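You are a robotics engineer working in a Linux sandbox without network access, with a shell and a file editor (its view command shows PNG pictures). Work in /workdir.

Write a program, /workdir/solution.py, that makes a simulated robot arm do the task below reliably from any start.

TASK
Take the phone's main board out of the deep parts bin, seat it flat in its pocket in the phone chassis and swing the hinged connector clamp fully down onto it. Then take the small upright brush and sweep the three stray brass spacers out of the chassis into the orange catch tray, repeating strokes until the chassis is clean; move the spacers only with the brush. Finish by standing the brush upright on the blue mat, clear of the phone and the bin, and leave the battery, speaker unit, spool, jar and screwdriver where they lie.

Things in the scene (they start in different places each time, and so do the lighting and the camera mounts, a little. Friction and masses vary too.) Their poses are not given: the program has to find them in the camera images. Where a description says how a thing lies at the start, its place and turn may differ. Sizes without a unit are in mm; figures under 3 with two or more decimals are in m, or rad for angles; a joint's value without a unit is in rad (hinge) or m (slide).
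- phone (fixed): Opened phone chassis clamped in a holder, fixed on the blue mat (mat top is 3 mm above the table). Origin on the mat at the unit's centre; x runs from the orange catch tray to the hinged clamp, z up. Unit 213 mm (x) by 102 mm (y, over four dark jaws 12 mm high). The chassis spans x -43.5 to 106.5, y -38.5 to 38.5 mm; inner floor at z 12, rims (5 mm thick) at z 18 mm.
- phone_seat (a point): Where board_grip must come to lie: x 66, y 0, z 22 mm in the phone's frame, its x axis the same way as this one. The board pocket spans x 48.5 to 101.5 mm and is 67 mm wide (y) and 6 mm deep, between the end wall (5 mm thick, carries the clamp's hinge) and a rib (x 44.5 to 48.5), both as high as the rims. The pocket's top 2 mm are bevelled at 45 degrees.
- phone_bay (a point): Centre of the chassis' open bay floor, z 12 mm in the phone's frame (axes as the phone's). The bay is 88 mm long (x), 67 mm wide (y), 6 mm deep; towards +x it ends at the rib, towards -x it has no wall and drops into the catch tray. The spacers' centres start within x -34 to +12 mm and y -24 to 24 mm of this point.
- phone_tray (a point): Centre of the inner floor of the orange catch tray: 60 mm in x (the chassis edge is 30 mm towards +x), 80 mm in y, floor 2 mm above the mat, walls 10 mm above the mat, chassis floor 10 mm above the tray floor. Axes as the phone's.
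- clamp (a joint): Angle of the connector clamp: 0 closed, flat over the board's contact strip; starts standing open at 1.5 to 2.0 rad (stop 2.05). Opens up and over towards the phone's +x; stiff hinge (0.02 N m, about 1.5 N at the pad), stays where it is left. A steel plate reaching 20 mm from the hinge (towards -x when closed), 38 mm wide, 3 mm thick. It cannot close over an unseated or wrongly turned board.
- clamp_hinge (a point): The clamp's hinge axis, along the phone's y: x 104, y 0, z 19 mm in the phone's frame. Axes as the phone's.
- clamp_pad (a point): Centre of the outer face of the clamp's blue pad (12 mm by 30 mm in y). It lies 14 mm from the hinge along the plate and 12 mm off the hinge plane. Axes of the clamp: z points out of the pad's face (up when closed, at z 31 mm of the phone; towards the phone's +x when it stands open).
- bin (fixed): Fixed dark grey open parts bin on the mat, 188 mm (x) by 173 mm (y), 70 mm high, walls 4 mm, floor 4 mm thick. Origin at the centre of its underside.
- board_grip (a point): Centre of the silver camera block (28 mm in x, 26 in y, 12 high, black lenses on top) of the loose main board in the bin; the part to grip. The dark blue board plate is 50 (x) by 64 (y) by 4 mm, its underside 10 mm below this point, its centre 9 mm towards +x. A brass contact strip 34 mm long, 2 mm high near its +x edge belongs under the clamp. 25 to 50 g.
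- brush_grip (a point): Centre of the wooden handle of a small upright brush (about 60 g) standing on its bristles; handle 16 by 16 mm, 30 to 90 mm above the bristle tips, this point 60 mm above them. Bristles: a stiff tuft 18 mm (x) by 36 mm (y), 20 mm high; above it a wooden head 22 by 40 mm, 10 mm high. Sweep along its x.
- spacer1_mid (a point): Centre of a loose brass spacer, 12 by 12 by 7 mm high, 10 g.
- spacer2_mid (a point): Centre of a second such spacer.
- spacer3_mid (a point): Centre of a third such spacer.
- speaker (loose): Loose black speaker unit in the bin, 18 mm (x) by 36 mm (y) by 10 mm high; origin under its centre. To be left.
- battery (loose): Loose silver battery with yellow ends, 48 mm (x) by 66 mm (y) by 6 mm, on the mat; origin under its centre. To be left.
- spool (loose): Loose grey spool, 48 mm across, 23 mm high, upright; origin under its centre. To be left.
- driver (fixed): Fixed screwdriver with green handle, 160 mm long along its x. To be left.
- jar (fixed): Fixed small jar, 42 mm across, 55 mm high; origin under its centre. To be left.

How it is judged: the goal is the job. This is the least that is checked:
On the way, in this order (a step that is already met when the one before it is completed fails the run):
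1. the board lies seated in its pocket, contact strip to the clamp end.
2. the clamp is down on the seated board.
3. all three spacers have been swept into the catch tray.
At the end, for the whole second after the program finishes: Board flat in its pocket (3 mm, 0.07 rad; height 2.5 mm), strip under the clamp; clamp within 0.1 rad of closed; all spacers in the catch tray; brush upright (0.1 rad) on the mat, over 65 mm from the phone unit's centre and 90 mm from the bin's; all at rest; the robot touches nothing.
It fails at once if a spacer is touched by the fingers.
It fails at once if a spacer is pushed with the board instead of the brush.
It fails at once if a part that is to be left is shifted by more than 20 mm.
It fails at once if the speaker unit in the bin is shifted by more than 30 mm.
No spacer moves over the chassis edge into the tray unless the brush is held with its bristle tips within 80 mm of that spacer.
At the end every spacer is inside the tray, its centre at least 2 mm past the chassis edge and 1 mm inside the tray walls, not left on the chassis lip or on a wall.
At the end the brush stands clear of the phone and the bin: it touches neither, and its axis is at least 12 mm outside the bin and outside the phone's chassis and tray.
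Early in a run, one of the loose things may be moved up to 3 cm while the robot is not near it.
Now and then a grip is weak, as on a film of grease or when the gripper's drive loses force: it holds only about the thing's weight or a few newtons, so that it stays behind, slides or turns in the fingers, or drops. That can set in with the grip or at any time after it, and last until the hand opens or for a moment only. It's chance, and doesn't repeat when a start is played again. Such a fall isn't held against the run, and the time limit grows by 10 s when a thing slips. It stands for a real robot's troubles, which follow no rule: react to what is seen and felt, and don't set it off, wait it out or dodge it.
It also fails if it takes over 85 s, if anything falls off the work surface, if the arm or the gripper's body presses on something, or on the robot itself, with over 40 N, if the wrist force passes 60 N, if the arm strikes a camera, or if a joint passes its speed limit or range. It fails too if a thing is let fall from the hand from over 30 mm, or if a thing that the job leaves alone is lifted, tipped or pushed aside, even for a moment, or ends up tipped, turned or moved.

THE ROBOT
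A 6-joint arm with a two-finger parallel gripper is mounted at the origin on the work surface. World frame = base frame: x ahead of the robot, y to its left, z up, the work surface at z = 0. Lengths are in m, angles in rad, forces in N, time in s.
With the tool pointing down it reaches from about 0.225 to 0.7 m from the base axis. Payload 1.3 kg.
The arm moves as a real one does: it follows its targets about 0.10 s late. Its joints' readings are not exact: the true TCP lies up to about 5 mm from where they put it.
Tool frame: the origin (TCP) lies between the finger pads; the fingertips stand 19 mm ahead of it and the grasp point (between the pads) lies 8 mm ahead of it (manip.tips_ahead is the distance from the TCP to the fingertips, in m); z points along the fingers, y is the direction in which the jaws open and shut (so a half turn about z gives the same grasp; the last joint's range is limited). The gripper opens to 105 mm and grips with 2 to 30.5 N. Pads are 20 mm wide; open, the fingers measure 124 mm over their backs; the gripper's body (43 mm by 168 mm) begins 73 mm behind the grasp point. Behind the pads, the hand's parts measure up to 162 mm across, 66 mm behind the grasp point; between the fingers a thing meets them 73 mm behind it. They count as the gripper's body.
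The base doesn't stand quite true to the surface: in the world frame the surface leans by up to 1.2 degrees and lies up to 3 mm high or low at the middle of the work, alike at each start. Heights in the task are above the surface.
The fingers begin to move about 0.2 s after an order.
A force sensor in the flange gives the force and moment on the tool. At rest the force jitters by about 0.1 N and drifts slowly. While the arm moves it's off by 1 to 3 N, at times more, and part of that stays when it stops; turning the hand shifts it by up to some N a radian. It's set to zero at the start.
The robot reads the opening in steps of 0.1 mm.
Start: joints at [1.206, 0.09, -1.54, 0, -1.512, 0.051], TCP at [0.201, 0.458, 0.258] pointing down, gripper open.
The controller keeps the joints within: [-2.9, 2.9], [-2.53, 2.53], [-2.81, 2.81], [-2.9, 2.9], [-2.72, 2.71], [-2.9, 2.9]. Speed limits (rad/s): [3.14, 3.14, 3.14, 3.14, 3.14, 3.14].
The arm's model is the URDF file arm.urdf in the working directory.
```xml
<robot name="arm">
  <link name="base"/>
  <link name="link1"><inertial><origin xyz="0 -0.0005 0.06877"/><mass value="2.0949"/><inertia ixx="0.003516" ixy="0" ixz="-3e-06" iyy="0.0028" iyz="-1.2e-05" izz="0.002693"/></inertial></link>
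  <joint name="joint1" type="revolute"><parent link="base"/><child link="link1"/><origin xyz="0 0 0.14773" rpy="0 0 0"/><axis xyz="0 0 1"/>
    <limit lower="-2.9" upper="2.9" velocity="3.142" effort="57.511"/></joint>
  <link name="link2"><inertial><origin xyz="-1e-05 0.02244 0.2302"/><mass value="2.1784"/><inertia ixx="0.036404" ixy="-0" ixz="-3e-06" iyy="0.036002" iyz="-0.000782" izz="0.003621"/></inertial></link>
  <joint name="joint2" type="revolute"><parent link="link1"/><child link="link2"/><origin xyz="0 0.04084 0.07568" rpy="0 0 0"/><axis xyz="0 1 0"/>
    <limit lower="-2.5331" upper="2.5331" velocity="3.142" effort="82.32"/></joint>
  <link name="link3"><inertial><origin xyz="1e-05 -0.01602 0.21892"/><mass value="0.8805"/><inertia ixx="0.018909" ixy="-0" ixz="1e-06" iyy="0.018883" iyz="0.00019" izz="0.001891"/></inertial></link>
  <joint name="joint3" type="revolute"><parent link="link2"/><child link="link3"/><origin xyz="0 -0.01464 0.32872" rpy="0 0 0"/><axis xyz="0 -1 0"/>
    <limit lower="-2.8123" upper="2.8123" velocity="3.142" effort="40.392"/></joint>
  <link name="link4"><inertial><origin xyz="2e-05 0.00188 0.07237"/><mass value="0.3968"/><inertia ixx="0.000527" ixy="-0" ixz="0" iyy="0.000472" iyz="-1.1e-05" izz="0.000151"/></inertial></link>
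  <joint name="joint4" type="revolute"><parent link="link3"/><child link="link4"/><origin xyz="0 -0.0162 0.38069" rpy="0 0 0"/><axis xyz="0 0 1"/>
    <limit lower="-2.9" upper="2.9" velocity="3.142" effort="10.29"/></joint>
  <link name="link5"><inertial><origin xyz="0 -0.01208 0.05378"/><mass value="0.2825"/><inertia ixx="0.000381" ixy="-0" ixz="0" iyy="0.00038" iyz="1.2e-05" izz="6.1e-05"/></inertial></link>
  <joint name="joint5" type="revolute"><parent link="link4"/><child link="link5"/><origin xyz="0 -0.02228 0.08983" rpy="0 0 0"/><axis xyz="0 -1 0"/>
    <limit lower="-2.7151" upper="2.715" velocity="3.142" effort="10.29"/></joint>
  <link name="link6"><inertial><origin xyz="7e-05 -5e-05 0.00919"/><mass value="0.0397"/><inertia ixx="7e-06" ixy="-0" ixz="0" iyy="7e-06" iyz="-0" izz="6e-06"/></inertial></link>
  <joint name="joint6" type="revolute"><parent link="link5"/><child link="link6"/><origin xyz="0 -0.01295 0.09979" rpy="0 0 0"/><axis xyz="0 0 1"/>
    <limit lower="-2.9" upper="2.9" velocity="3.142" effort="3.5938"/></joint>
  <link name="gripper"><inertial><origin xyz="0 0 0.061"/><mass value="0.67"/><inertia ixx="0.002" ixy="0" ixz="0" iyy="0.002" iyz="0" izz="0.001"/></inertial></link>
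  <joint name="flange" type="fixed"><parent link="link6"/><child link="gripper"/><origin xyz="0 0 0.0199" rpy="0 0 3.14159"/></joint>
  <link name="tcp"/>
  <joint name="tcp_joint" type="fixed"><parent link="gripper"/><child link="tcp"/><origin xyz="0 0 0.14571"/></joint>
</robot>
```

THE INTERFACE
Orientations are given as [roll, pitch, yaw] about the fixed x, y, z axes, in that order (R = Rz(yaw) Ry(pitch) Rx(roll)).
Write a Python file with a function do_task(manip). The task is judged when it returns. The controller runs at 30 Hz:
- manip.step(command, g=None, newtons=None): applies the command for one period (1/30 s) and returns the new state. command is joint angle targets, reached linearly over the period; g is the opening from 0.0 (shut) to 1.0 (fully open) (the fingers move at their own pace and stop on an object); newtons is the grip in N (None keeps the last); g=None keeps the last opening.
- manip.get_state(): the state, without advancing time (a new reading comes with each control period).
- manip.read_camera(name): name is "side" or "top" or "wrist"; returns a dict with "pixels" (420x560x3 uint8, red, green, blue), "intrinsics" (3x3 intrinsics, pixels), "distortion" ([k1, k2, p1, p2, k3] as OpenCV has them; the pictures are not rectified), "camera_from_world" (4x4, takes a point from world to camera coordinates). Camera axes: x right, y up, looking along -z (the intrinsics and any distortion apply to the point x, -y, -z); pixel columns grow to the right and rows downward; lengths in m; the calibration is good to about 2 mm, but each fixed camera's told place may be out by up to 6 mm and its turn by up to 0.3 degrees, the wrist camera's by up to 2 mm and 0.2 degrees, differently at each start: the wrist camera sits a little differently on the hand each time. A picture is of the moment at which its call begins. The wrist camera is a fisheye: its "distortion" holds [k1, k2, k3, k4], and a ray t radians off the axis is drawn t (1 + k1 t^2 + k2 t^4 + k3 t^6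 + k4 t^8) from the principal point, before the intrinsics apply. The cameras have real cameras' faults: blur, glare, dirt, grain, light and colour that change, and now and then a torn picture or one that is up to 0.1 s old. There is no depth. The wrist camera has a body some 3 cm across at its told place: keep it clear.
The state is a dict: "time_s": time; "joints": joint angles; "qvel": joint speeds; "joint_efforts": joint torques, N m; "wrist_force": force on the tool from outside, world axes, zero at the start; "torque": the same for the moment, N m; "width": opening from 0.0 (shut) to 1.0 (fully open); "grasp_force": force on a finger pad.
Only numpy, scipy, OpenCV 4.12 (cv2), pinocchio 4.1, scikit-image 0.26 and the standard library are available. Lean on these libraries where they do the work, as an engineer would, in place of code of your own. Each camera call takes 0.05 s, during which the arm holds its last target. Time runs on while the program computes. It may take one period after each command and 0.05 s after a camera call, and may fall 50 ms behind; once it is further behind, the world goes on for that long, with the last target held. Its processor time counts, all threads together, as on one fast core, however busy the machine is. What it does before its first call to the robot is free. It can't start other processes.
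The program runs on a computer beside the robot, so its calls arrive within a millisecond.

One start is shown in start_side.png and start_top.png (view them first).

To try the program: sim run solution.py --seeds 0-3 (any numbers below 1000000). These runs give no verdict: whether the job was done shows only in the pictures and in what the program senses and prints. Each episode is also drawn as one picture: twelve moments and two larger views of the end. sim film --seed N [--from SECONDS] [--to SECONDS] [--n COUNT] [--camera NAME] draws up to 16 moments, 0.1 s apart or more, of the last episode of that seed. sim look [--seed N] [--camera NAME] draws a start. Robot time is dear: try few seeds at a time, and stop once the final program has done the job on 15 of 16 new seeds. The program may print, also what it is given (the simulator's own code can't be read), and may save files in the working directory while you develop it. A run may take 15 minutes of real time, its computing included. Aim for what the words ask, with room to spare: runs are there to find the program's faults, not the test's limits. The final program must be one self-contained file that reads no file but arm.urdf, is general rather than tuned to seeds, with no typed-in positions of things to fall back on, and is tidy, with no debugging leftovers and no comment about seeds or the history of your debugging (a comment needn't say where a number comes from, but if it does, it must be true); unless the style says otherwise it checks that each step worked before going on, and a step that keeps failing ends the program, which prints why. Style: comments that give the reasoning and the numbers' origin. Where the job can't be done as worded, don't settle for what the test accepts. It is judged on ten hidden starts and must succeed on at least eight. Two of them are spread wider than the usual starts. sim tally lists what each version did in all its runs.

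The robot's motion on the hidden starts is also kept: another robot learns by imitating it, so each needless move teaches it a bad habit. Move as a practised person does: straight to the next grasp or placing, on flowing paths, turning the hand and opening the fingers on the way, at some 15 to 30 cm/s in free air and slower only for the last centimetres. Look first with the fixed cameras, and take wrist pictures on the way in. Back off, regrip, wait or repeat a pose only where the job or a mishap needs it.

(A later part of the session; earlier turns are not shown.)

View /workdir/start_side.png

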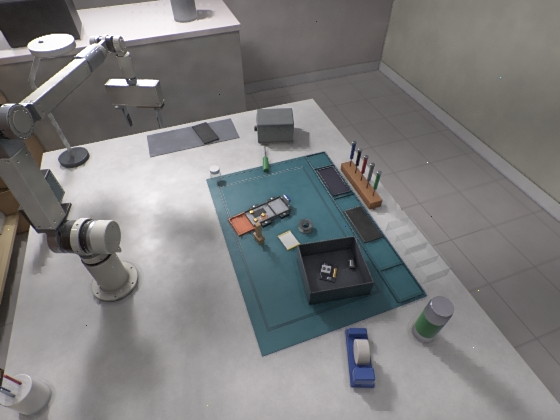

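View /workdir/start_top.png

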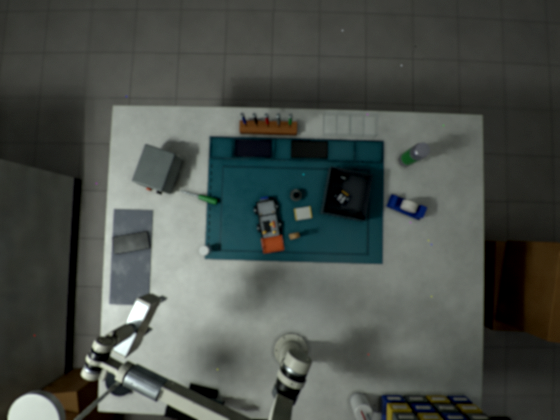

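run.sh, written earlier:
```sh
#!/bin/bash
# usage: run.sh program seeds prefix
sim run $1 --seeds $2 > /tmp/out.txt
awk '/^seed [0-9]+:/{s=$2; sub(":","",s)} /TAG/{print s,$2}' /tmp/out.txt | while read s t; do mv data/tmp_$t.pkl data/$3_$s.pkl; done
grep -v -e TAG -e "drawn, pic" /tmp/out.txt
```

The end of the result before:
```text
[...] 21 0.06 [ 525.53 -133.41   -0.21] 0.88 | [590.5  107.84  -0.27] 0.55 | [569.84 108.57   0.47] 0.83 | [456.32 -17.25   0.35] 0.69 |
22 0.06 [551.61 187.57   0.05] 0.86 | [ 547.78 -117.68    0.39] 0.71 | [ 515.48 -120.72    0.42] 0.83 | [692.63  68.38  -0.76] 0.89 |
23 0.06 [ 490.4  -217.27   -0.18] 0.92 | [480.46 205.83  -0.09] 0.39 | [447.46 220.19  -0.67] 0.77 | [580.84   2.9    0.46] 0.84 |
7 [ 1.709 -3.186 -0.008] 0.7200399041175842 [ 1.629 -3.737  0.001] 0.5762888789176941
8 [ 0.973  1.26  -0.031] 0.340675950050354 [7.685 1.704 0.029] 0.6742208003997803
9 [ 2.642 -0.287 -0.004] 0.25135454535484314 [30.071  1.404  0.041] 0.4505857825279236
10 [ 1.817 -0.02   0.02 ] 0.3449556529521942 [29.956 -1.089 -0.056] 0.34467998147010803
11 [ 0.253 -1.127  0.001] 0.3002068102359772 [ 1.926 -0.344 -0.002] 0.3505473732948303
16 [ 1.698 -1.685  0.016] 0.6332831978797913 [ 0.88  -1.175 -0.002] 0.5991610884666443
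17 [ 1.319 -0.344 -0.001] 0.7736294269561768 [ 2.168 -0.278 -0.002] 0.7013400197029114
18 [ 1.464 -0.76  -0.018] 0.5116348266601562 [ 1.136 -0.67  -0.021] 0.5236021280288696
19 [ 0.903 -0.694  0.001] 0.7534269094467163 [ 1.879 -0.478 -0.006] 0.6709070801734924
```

```bash
cd /workdir; time dev/run.sh dev/rec.py 0-3 run
```

```text
seed 0: ran (22.22 s)
  peaks (forces smoothed over 0.04 s; joint_speed as a share of its limit): {'wrist_N': 9.24, 'joint_speed': 0.45}
  printed:
    1.78 glimpse board [620.641 188.108   0.674] 0.73
    2.00 glimpse board [620.383 187.695   0.666] 0.77
    2.65 measure board (array([619.806, 188.265,  24.403,   0.008,  -0.006,   0.646]), np.float64(16.4))
    3.00 measure board (array([619.42 , 187.804,  22.278,   0.008,  -0.007,   0.647]), np.float64(14.3))
    3.58 gripped [ 0.084 -0.418  2.23  -0.001 -0.001 -0.   ] 11.8 25.63635065676756 24.99695509672165
    3.92 held [ 0.887 -0.38   3.131 -0.001  0.005 -0.002] 0.88
    5.13 held [ 1.083 -0.361  3.276  0.002 -0.001 -0.   ] 0.95
    5.13 glimpse phone [ 1.413 -3.05   0.011] 0.84
    5.13 spacers [array([ 7., 22.]), array([-31., -14.]), array([-22.,  16.])] 0.9828184658104825
    5.95 held [ 1.192 -0.359  3.403  0.003 -0.009 -0.   ] 0.95
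    5.95 phone (array([ 547.423, -120.367,    6.302,    0.01 ,    0.003,   -0.212]), np.float64(1.6))
    6.63 held [ 1.205 -0.358  3.48   0.004 -0.012  0.001] 0.93
    6.63 phone (array([ 547.366, -120.502,    5.674,    0.01 ,    0.003,   -0.213]), np.float64(0.9))
    7.55 touch True [ 0.248  0.171  0.629 -0.    -0.001  0.   ]
    8.22 phone (array([ 546.857, -120.483,    4.564,    0.01 ,    0.002,   -0.212]), np.float64(-0.2))
    8.22 seated [ 0.643  0.292  0.272 -0.002 -0.012 -0.002] 0.9739130434782609
    10.43 clamp True [98.82   0.287 30.79   0.    -0.008  0.   ] 30.6
    10.87 phone (array([ 546.913, -120.446,    5.88 ,    0.01 ,    0.002,   -0.213]), np.float64(1.1))
    10.87 pad [-0.007 -0.037 -0.003 -0.     0.195 -0.   ] 0.6190476190476191
    11.42 glimpse brush [630.622 -41.103  -0.753] 0.72
    11.63 glimpse brush [631.525 -37.588  -0.872] 0.78
    12.02 measure brush (array([633.17 , -39.556,   8.267,   0.007,   0.008,  -0.782]), np.float64(2.7))
    12.37 measure brush (array([633.052, -39.024,   8.263,   0.006,   0.008,  -0.791]), np.float64(2.7))
    12.95 gripped [  0.384   0.868 -47.695   0.001  -0.002   0.001] 48.8 15.810965162764136 24.969131648540497
    13.25 held [  0.479  -0.068 -47.743   0.001  -0.002   0.002] 0.9
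    13.25 glimpse phone [ 3.415  0.754 -0.002] 0.86
    13.25 spacers [array([-40., -16.]), array([ 6., 22.]), array([-23.,  16.])] 1.0
    13.70 held [  0.568  -0.052 -47.782   0.     -0.002   0.002] 0.8
    13.70 glimpse phone [ 2.893  0.885 -0.007] 0.88
    13.70 spacers [array([ 6., 22.]), array([-22.,  16.]), array([-32., -15.])] 1.0
    13.70 stroke 29.5 12.5
    14.38 held [  0.48    0.277 -47.768   0.     -0.002   0.004] 0.78
    14.38 phone (array([ 547.679, -120.44 ,    6.218,    0.01 ,    0.002,   -0.209]), np.float64(1.5))
    15.73 held [  0.371   0.494 -47.778   0.     -0.001   0.002] 0.51
    15.73 phone (array([ 547.597, -119.924,    6.119,    0.01 ,    0.004,   -0.211]), np.float64(1.4))
    15.73 False [array([-29., -15.])] 0.9795209996528983
    15.95 stroke -5.5 -12.5
    16.65 held [  0.599  -0.077 -47.766   0.     -0.002   0.004] 0.92
    16.65 phone (array([ 547.532, -120.098,    5.804,    0.01 ,    0.004,   -0.214]), np.float64(1.1))
    17.67 held [  0.449  -1.963 -47.769   0.     -0.001   0.   ] 0.38
    17.67 phone (array([ 547.437, -119.964,    6.144,    0.01 ,    0.004,   -0.213]), np.float64(1.4))
    17.67 False [] 0.9932315168344324
    19.72 park True [ 0.359  0.687 -0.352  0.001 -0.001  0.   ]
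    20.72 stands [ 1.149  0.86   1.369 -0.001  0.008 -0.002] 0.9222222222222223
seed 1: ran (23.33 s)
  peaks (forces smoothed over 0.04 s; joint_speed as a share of its limit): {'wrist_N': 9.89, 'joint_speed': 0.35}
  printed:
    2.95 glimpse board [ 584.11  -222.555   -0.354] 0.84
    3.17 glimpse board [ 584.481 -221.9     -0.354] 0.85
    3.78 measure board (array([ 583.811, -221.467,   19.679,    0.009,    0.004,   -0.382]), np.float64(16.0))
    4.13 measure board (array([ 583.483, -221.331,   19.002,    0.009,    0.004,   -0.382]), np.float64(15.3))
    4.72 gripped [-0.301 -0.307  1.105 -0.     0.001 -0.   ] 12.9 25.749286122215874 24.892030656337738
    5.05 held [ 0.779  1.541  2.468 -0.003 -0.005 -0.014] 0.97
    6.30 held [ 1.21   1.499  2.979 -0.003 -0.013 -0.014] 0.98
    6.30 glimpse phone [ 3.159 -6.096  0.013] 0.92
    6.30 spacers [array([10.,  2.]), array([-27., -18.]), array([-24.,  14.])] 1.0
    7.12 held [ 1.298  1.449  3.215 -0.004 -0.008 -0.013] 1.0
    7.12 phone (array([575.746, 114.222,   6.884,   0.01 ,  -0.   ,   0.198]), np.float64(-0.3))
    7.80 held [ 1.22   1.464  3.033 -0.005 -0.013 -0.013] 0.98
    7.80 phone (array([575.741, 114.202,   6.675,   0.01 ,   0.001,   0.198]), np.float64(-0.5))
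    8.78 touch True [ 0.496 -0.183  0.092 -0.    -0.002 -0.   ]
    9.45 phone (array([575.674, 114.134,   6.134,   0.01 ,   0.001,   0.199]), np.float64(-1.1))
    9.45 seated [ 1.125 -0.135  0.766 -0.003 -0.028 -0.004] 1.0
    11.67 clamp True [98.818  0.701 31.003  0.001 -0.008  0.001] 29.7
    12.10 phone (array([575.173, 113.971,   6.493,   0.011,   0.001,   0.197]), np.float64(-0.7))
    12.10 pad [ 0.03  -0.023 -0.009  0.     0.253 -0.   ] 0.8333333333333334
    12.65 glimpse brush [588.679  -4.89    0.002] 0.87
    12.87 glimpse brush [588.426  -2.904   0.346] 0.93
    13.08 glimpse brush [588.172  -2.774   0.195] 0.97
    13.50 measure brush (array([587.307,  -3.436,   5.294,   0.01 ,  -0.002,   0.244]), np.float64(-0.7))
    13.85 measure brush (array([587.669,  -3.369,   6.939,   0.009,  -0.002,   0.248]), np.float64(1.0))
    14.43 gripped [  0.368  -0.44  -47.745  -0.001  -0.002  -0.   ] 47.0 15.810965162764136 24.951176941394806
    14.73 held [  0.292   1.42  -47.729  -0.002  -0.002   0.004] 0.93
    14.73 glimpse phone [ 0.302  0.815 -0.003] 0.9
    14.73 spacers [array([10.,  2.]), array([-27., -19.]), array([-25.,  14.])] 1.0
    15.15 held [  0.302   1.41  -47.736  -0.003  -0.002   0.002] 0.9
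    15.15 glimpse phone [-0.309  0.375  0.004] 0.92
    15.15 spacers [array([10.,  2.]), array([-27., -18.]), array([-24.,  14.])] 1.0
    15.15 stroke 32.5 8.5
    15.83 held [  0.066   1.331 -47.696  -0.002  -0.003   0.01 ] 0.82
    15.83 phone (array([576.13 , 114.404,   6.909,   0.011,   0.001,   0.2  ]), np.float64(-0.3))
    17.22 held [ -0.104   1.513 -47.696  -0.001  -0.002   0.005] 0.73
    17.22 phone (array([576.114, 115.067,   7.492,   0.01 ,   0.002,   0.199]), np.float64(0.3))
    17.22 False [array([-29., -19.])] 0.986463033668865
    17.43 stroke -5.5 -12.5
    18.10 held [ -0.03    1.603 -47.729   0.     -0.001   0.004] 0.87
    18.10 phone (array([575.914, 114.716,   7.189,   0.01 ,   0.002,   0.197]), np.float64(-0.0))
    19.12 held [ -0.127   1.72  -47.745   0.001  -0.      0.001] 0.75
    19.12 phone (array([575.869, 114.922,   7.284,   0.01 ,   0.001,   0.198]), np.float64(0.1))
    19.12 False [] 0.986463033668865
    20.83 park True [ 0.59  -0.603 -0.243 -0.001 -0.001 -0.   ]
    21.83 stands [ 1.507 -0.775  0.243 -0.002  0.002  0.001] 0.9444444444444444
seed 2: ran (23.52 s)
  peaks (forces smoothed over 0.04 s; joint_speed as a share of its limit): {'wrist_N': 8.42, 'joint_speed': 0.32}
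  printed:
    2.02 glimpse board [611.88  169.672  -0.187] 0.82
    2.23 glimpse board [611.766 169.624  -0.179] 0.8
    2.85 measure board (array([611.603, 170.296,  22.912,   0.01 ,   0.002,  -0.195]), np.float64(15.1))
    3.20 measure board (array([611.044, 170.345,  21.714,   0.011,   0.002,  -0.19 ]), np.float64(13.9))
    3.78 gripped [ 0.543 -0.048  2.158  0.001 -0.001 -0.001] 11.8 25.63635065676756 25.00011295080185
    4.02 held [ 0.562  0.005  2.276  0.002 -0.004 -0.001] 0.98
    5.17 held [ 0.76  -0.004  2.742  0.004 -0.001 -0.001] 0.93
    5.17 glimpse phone [-3.975 -6.277 -0.   ] 0.9
    5.17 spacers [array([9., 0.]), array([-24., -12.]), array([-20.,  17.])] 1.0
    5.88 held [ 0.729  0.031  2.633  0.005 -0.004 -0.003] 1.0
    5.88 phone (array([ 539.18 , -168.298,    4.428,    0.01 ,    0.002,   -0.181]), np.float64(0.2))
    6.57 held [ 0.735  0.02   2.784  0.007  0.002 -0.002] 0.95
    6.57 phone (array([ 539.171, -168.243,    4.238,    0.009,    0.002,   -0.182]), np.float64(0.0))
    7.45 touch True [ 0.218  0.128  0.79  -0.    -0.     0.   ]
    8.12 phone (array([ 538.951, -168.193,    3.35 ,    0.009,    0.   ,   -0.182]), np.float64(-0.9))
    8.12 seated [ 0.384  0.009 -0.066 -0.02  -0.013  0.003] 0.9826086956521739
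    10.27 clamp True [99.492 -0.555 31.577 -0.001 -0.007 -0.   ] 30.8
    10.70 phone (array([ 538.657, -168.288,    4.256,    0.009,    0.001,   -0.183]), np.float64(0.0))
    10.70 pad [-0.012  0.146 -0.002 -0.     0.225 -0.   ] 0.6190476190476191
    11.82 glimpse brush [488.799  67.47    0.576] 0.86
    12.03 glimpse brush [486.264  67.384   0.565] 0.9
    12.42 measure brush (array([486.446,  67.524,   4.801,   0.008,  -0.004,   0.441]), np.float64(-1.9))
    12.80 measure brush (array([487.124,  66.543,   6.265,   0.008,  -0.004,   0.442]), np.float64(-0.4))
    13.38 gripped [ -0.001   0.2   -48.543  -0.     -0.001   0.   ] 48.6 15.810965162764136 24.987259805202484
    13.68 held [  0.077   0.08  -48.596   0.      0.     -0.005] 0.96
    13.68 glimpse phone [ 3.304 -0.276  0.006] 0.88
    13.68 spacers [array([-19.,  17.]), array([10., -2.]), array([-23., -12.])] 1.0
    14.67 held [  0.049   0.046 -48.615  -0.      0.001  -0.006] 0.76
    14.67 glimpse phone [ 2.226 -0.66   0.005] 0.92
    14.67 spacers [array([10., -1.]), array([-19.,  17.]), array([-23., -12.])] 1.0
    14.67 stroke 32.5 -9.5
    15.35 held [ -0.114  -0.151 -48.576  -0.      0.001  -0.005] 0.84
    15.35 phone (array([ 539.503, -168.328,    4.857,    0.009,    0.001,   -0.183]), np.float64(0.6))
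    16.73 held [ -0.272  -1.835 -48.583   0.      0.002  -0.008] 0.38
    16.73 phone (array([ 539.248, -168.116,    4.815,    0.009,    0.001,   -0.181]), np.float64(0.6))
    16.73 False [array([-18.,  17.])] 0.9796945505032975
    16.95 stroke 5.5 12.5
    17.68 held [ -0.081   0.048 -48.586   0.      0.001   0.   ] 0.86
    17.68 phone (array([ 539.517, -168.289,    4.519,    0.008,    0.001,   -0.18 ]), np.float64(0.3))
    18.80 held [ -0.249   0.163 -48.599   0.001   0.002  -0.   ] 0.7
    18.80 phone (array([ 539.467, -168.081,    4.766,    0.008,    0.001,   -0.18 ]), np.float64(0.5))
    18.80 False [] 0.986463033668865
    21.02 park True [ 1.014 -0.157 -0.432 -0.    -0.002  0.   ]
    22.02 stands [ 1.593 -0.525 -0.325 -0.001  0.007  0.006] 0.9555555555555556
seed 3: ran (22.55 s)
  peaks (forces smoothed over 0.04 s; joint_speed as a share of its limit): {'wrist_N': 6.61, 'joint_speed': 0.41}
  printed:
    2.38 glimpse board [ 449.345 -110.937   -0.135] 0.8
    2.60 glimpse board [ 449.182 -110.791   -0.122] 0.82
    3.25 measure board (array([ 449.042, -109.402,   21.873,    0.01 ,    0.002,   -0.152]), np.float64(17.0))
    3.60 measure board (array([ 448.695, -109.509,   21.028,    0.01 ,    0.002,   -0.153]), np.float64(16.2))
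    4.18 gripped [ 0.005 -0.375  1.467 -0.     0.    -0.   ] 12.5 25.749286122215874 24.98895674943924
    4.52 held [ 1.383  0.207  3.453  0.001  0.    -0.007] 0.92
    5.57 held [ 1.698  0.249  4.113  0.002  0.001 -0.006] 0.92
    5.57 glimpse phone [1.855 2.884 0.006] 0.87
    5.57 spacers [array([-20.,  23.]), array([9., 1.]), array([-13., -19.])] 1.0
    6.38 held [ 1.709  0.235  4.172  0.002  0.001 -0.007] 0.87
    6.38 phone (array([554.804, 162.508,   7.984,   0.01 ,   0.   ,   0.035]), np.float64(0.3))
    7.07 held [ 1.678  0.22   4.267  0.003  0.006 -0.006] 0.84
    7.07 phone (array([554.844, 162.415,   7.594,   0.01 ,   0.001,   0.036]), np.float64(-0.1))
    7.95 touch True [ 0.082  0.07   0.737 -0.    -0.     0.   ]
    8.62 phone (array([554.584, 162.341,   6.978,   0.01 ,   0.   ,   0.037]), np.float64(-0.7))
    8.62 seated [ 0.515  0.14  -0.097 -0.002 -0.018 -0.003] 0.9043478260869565
    10.50 clamp True [100.768   0.304  32.327   0.      0.001   0.   ] 31.5
    10.93 phone (array([553.514, 162.202,   6.799,   0.01 ,  -0.   ,   0.036]), np.float64(-0.9))
    10.93 pad [-0.023  0.062 -0.002 -0.     0.297 -0.   ] 0.9761904761904762
    11.55 glimpse brush [597.123  16.418   0.4  ] 0.82
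    11.77 glimpse brush [595.083  17.614   0.388] 0.87
    12.15 measure brush (array([596.264,  17.563,   7.379,   0.01 ,  -0.003,   0.449]), np.float64(1.2))
    12.50 measure brush (array([595.909,  17.105,   7.348,   0.01 ,  -0.004,   0.443]), np.float64(1.2))
    13.08 gripped [  0.021   0.032 -49.334   0.      0.      0.   ] 48.4 15.810965162764136 24.970085620880127
    13.38 held [  0.055   0.333 -49.353   0.      0.001  -0.008] 0.92
    13.38 glimpse phone [ 0.922  0.428 -0.004] 0.78
    13.38 spacers [array([-20.,  21.]), array([9., 0.]), array([-12., -20.])] 1.0
    13.90 held [ -0.005   0.368 -49.349   0.      0.001  -0.006] 0.92
    13.90 glimpse phone [1.383 0.218 0.025] 0.86
    13.90 spacers [array([-20.,  22.]), array([9., 0.]), array([-13., -20.])] 1.0
    13.90 stroke 32.5 -10.0
    14.58 held [ -0.204   0.219 -49.304   0.      0.001  -0.001] 0.82
    14.58 phone (array([555.162, 162.795,   8.104,   0.01 ,   0.   ,   0.033]), np.float64(0.4))
    15.97 held [ -0.29    1.272 -49.325  -0.      0.002  -0.   ] 0.53
    15.97 phone (array([554.913, 163.139,   8.25 ,   0.01 ,   0.   ,   0.036]), np.float64(0.5))
    15.97 False [array([-19.,  20.])] 0.9795209996528983
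    16.18 stroke 4.5 12.5
    16.92 held [ -0.186   0.498 -49.306   0.      0.001   0.008] 0.82
    16.92 phone (array([555.266, 162.853,   7.862,   0.01 ,  -0.   ,   0.038]), np.float64(0.2))
    18.03 held [ -0.298   0.288 -49.311   0.      0.002   0.005] 0.78
    18.03 phone (array([554.673, 163.161,   8.245,   0.01 ,   0.   ,   0.037]), np.float64(0.5))
    18.03 False [] 0.9446372787226658
    20.05 park True [ 0.577 -0.601 -0.109 -0.001 -0.002 -0.001]
    21.05 stands [ 1.608 -0.645  0.933 -0.001  0.006  0.002] 0.9555555555555556
4 run

real	0m21.914s
user	0m0.034s
sys	0m0.020s
```

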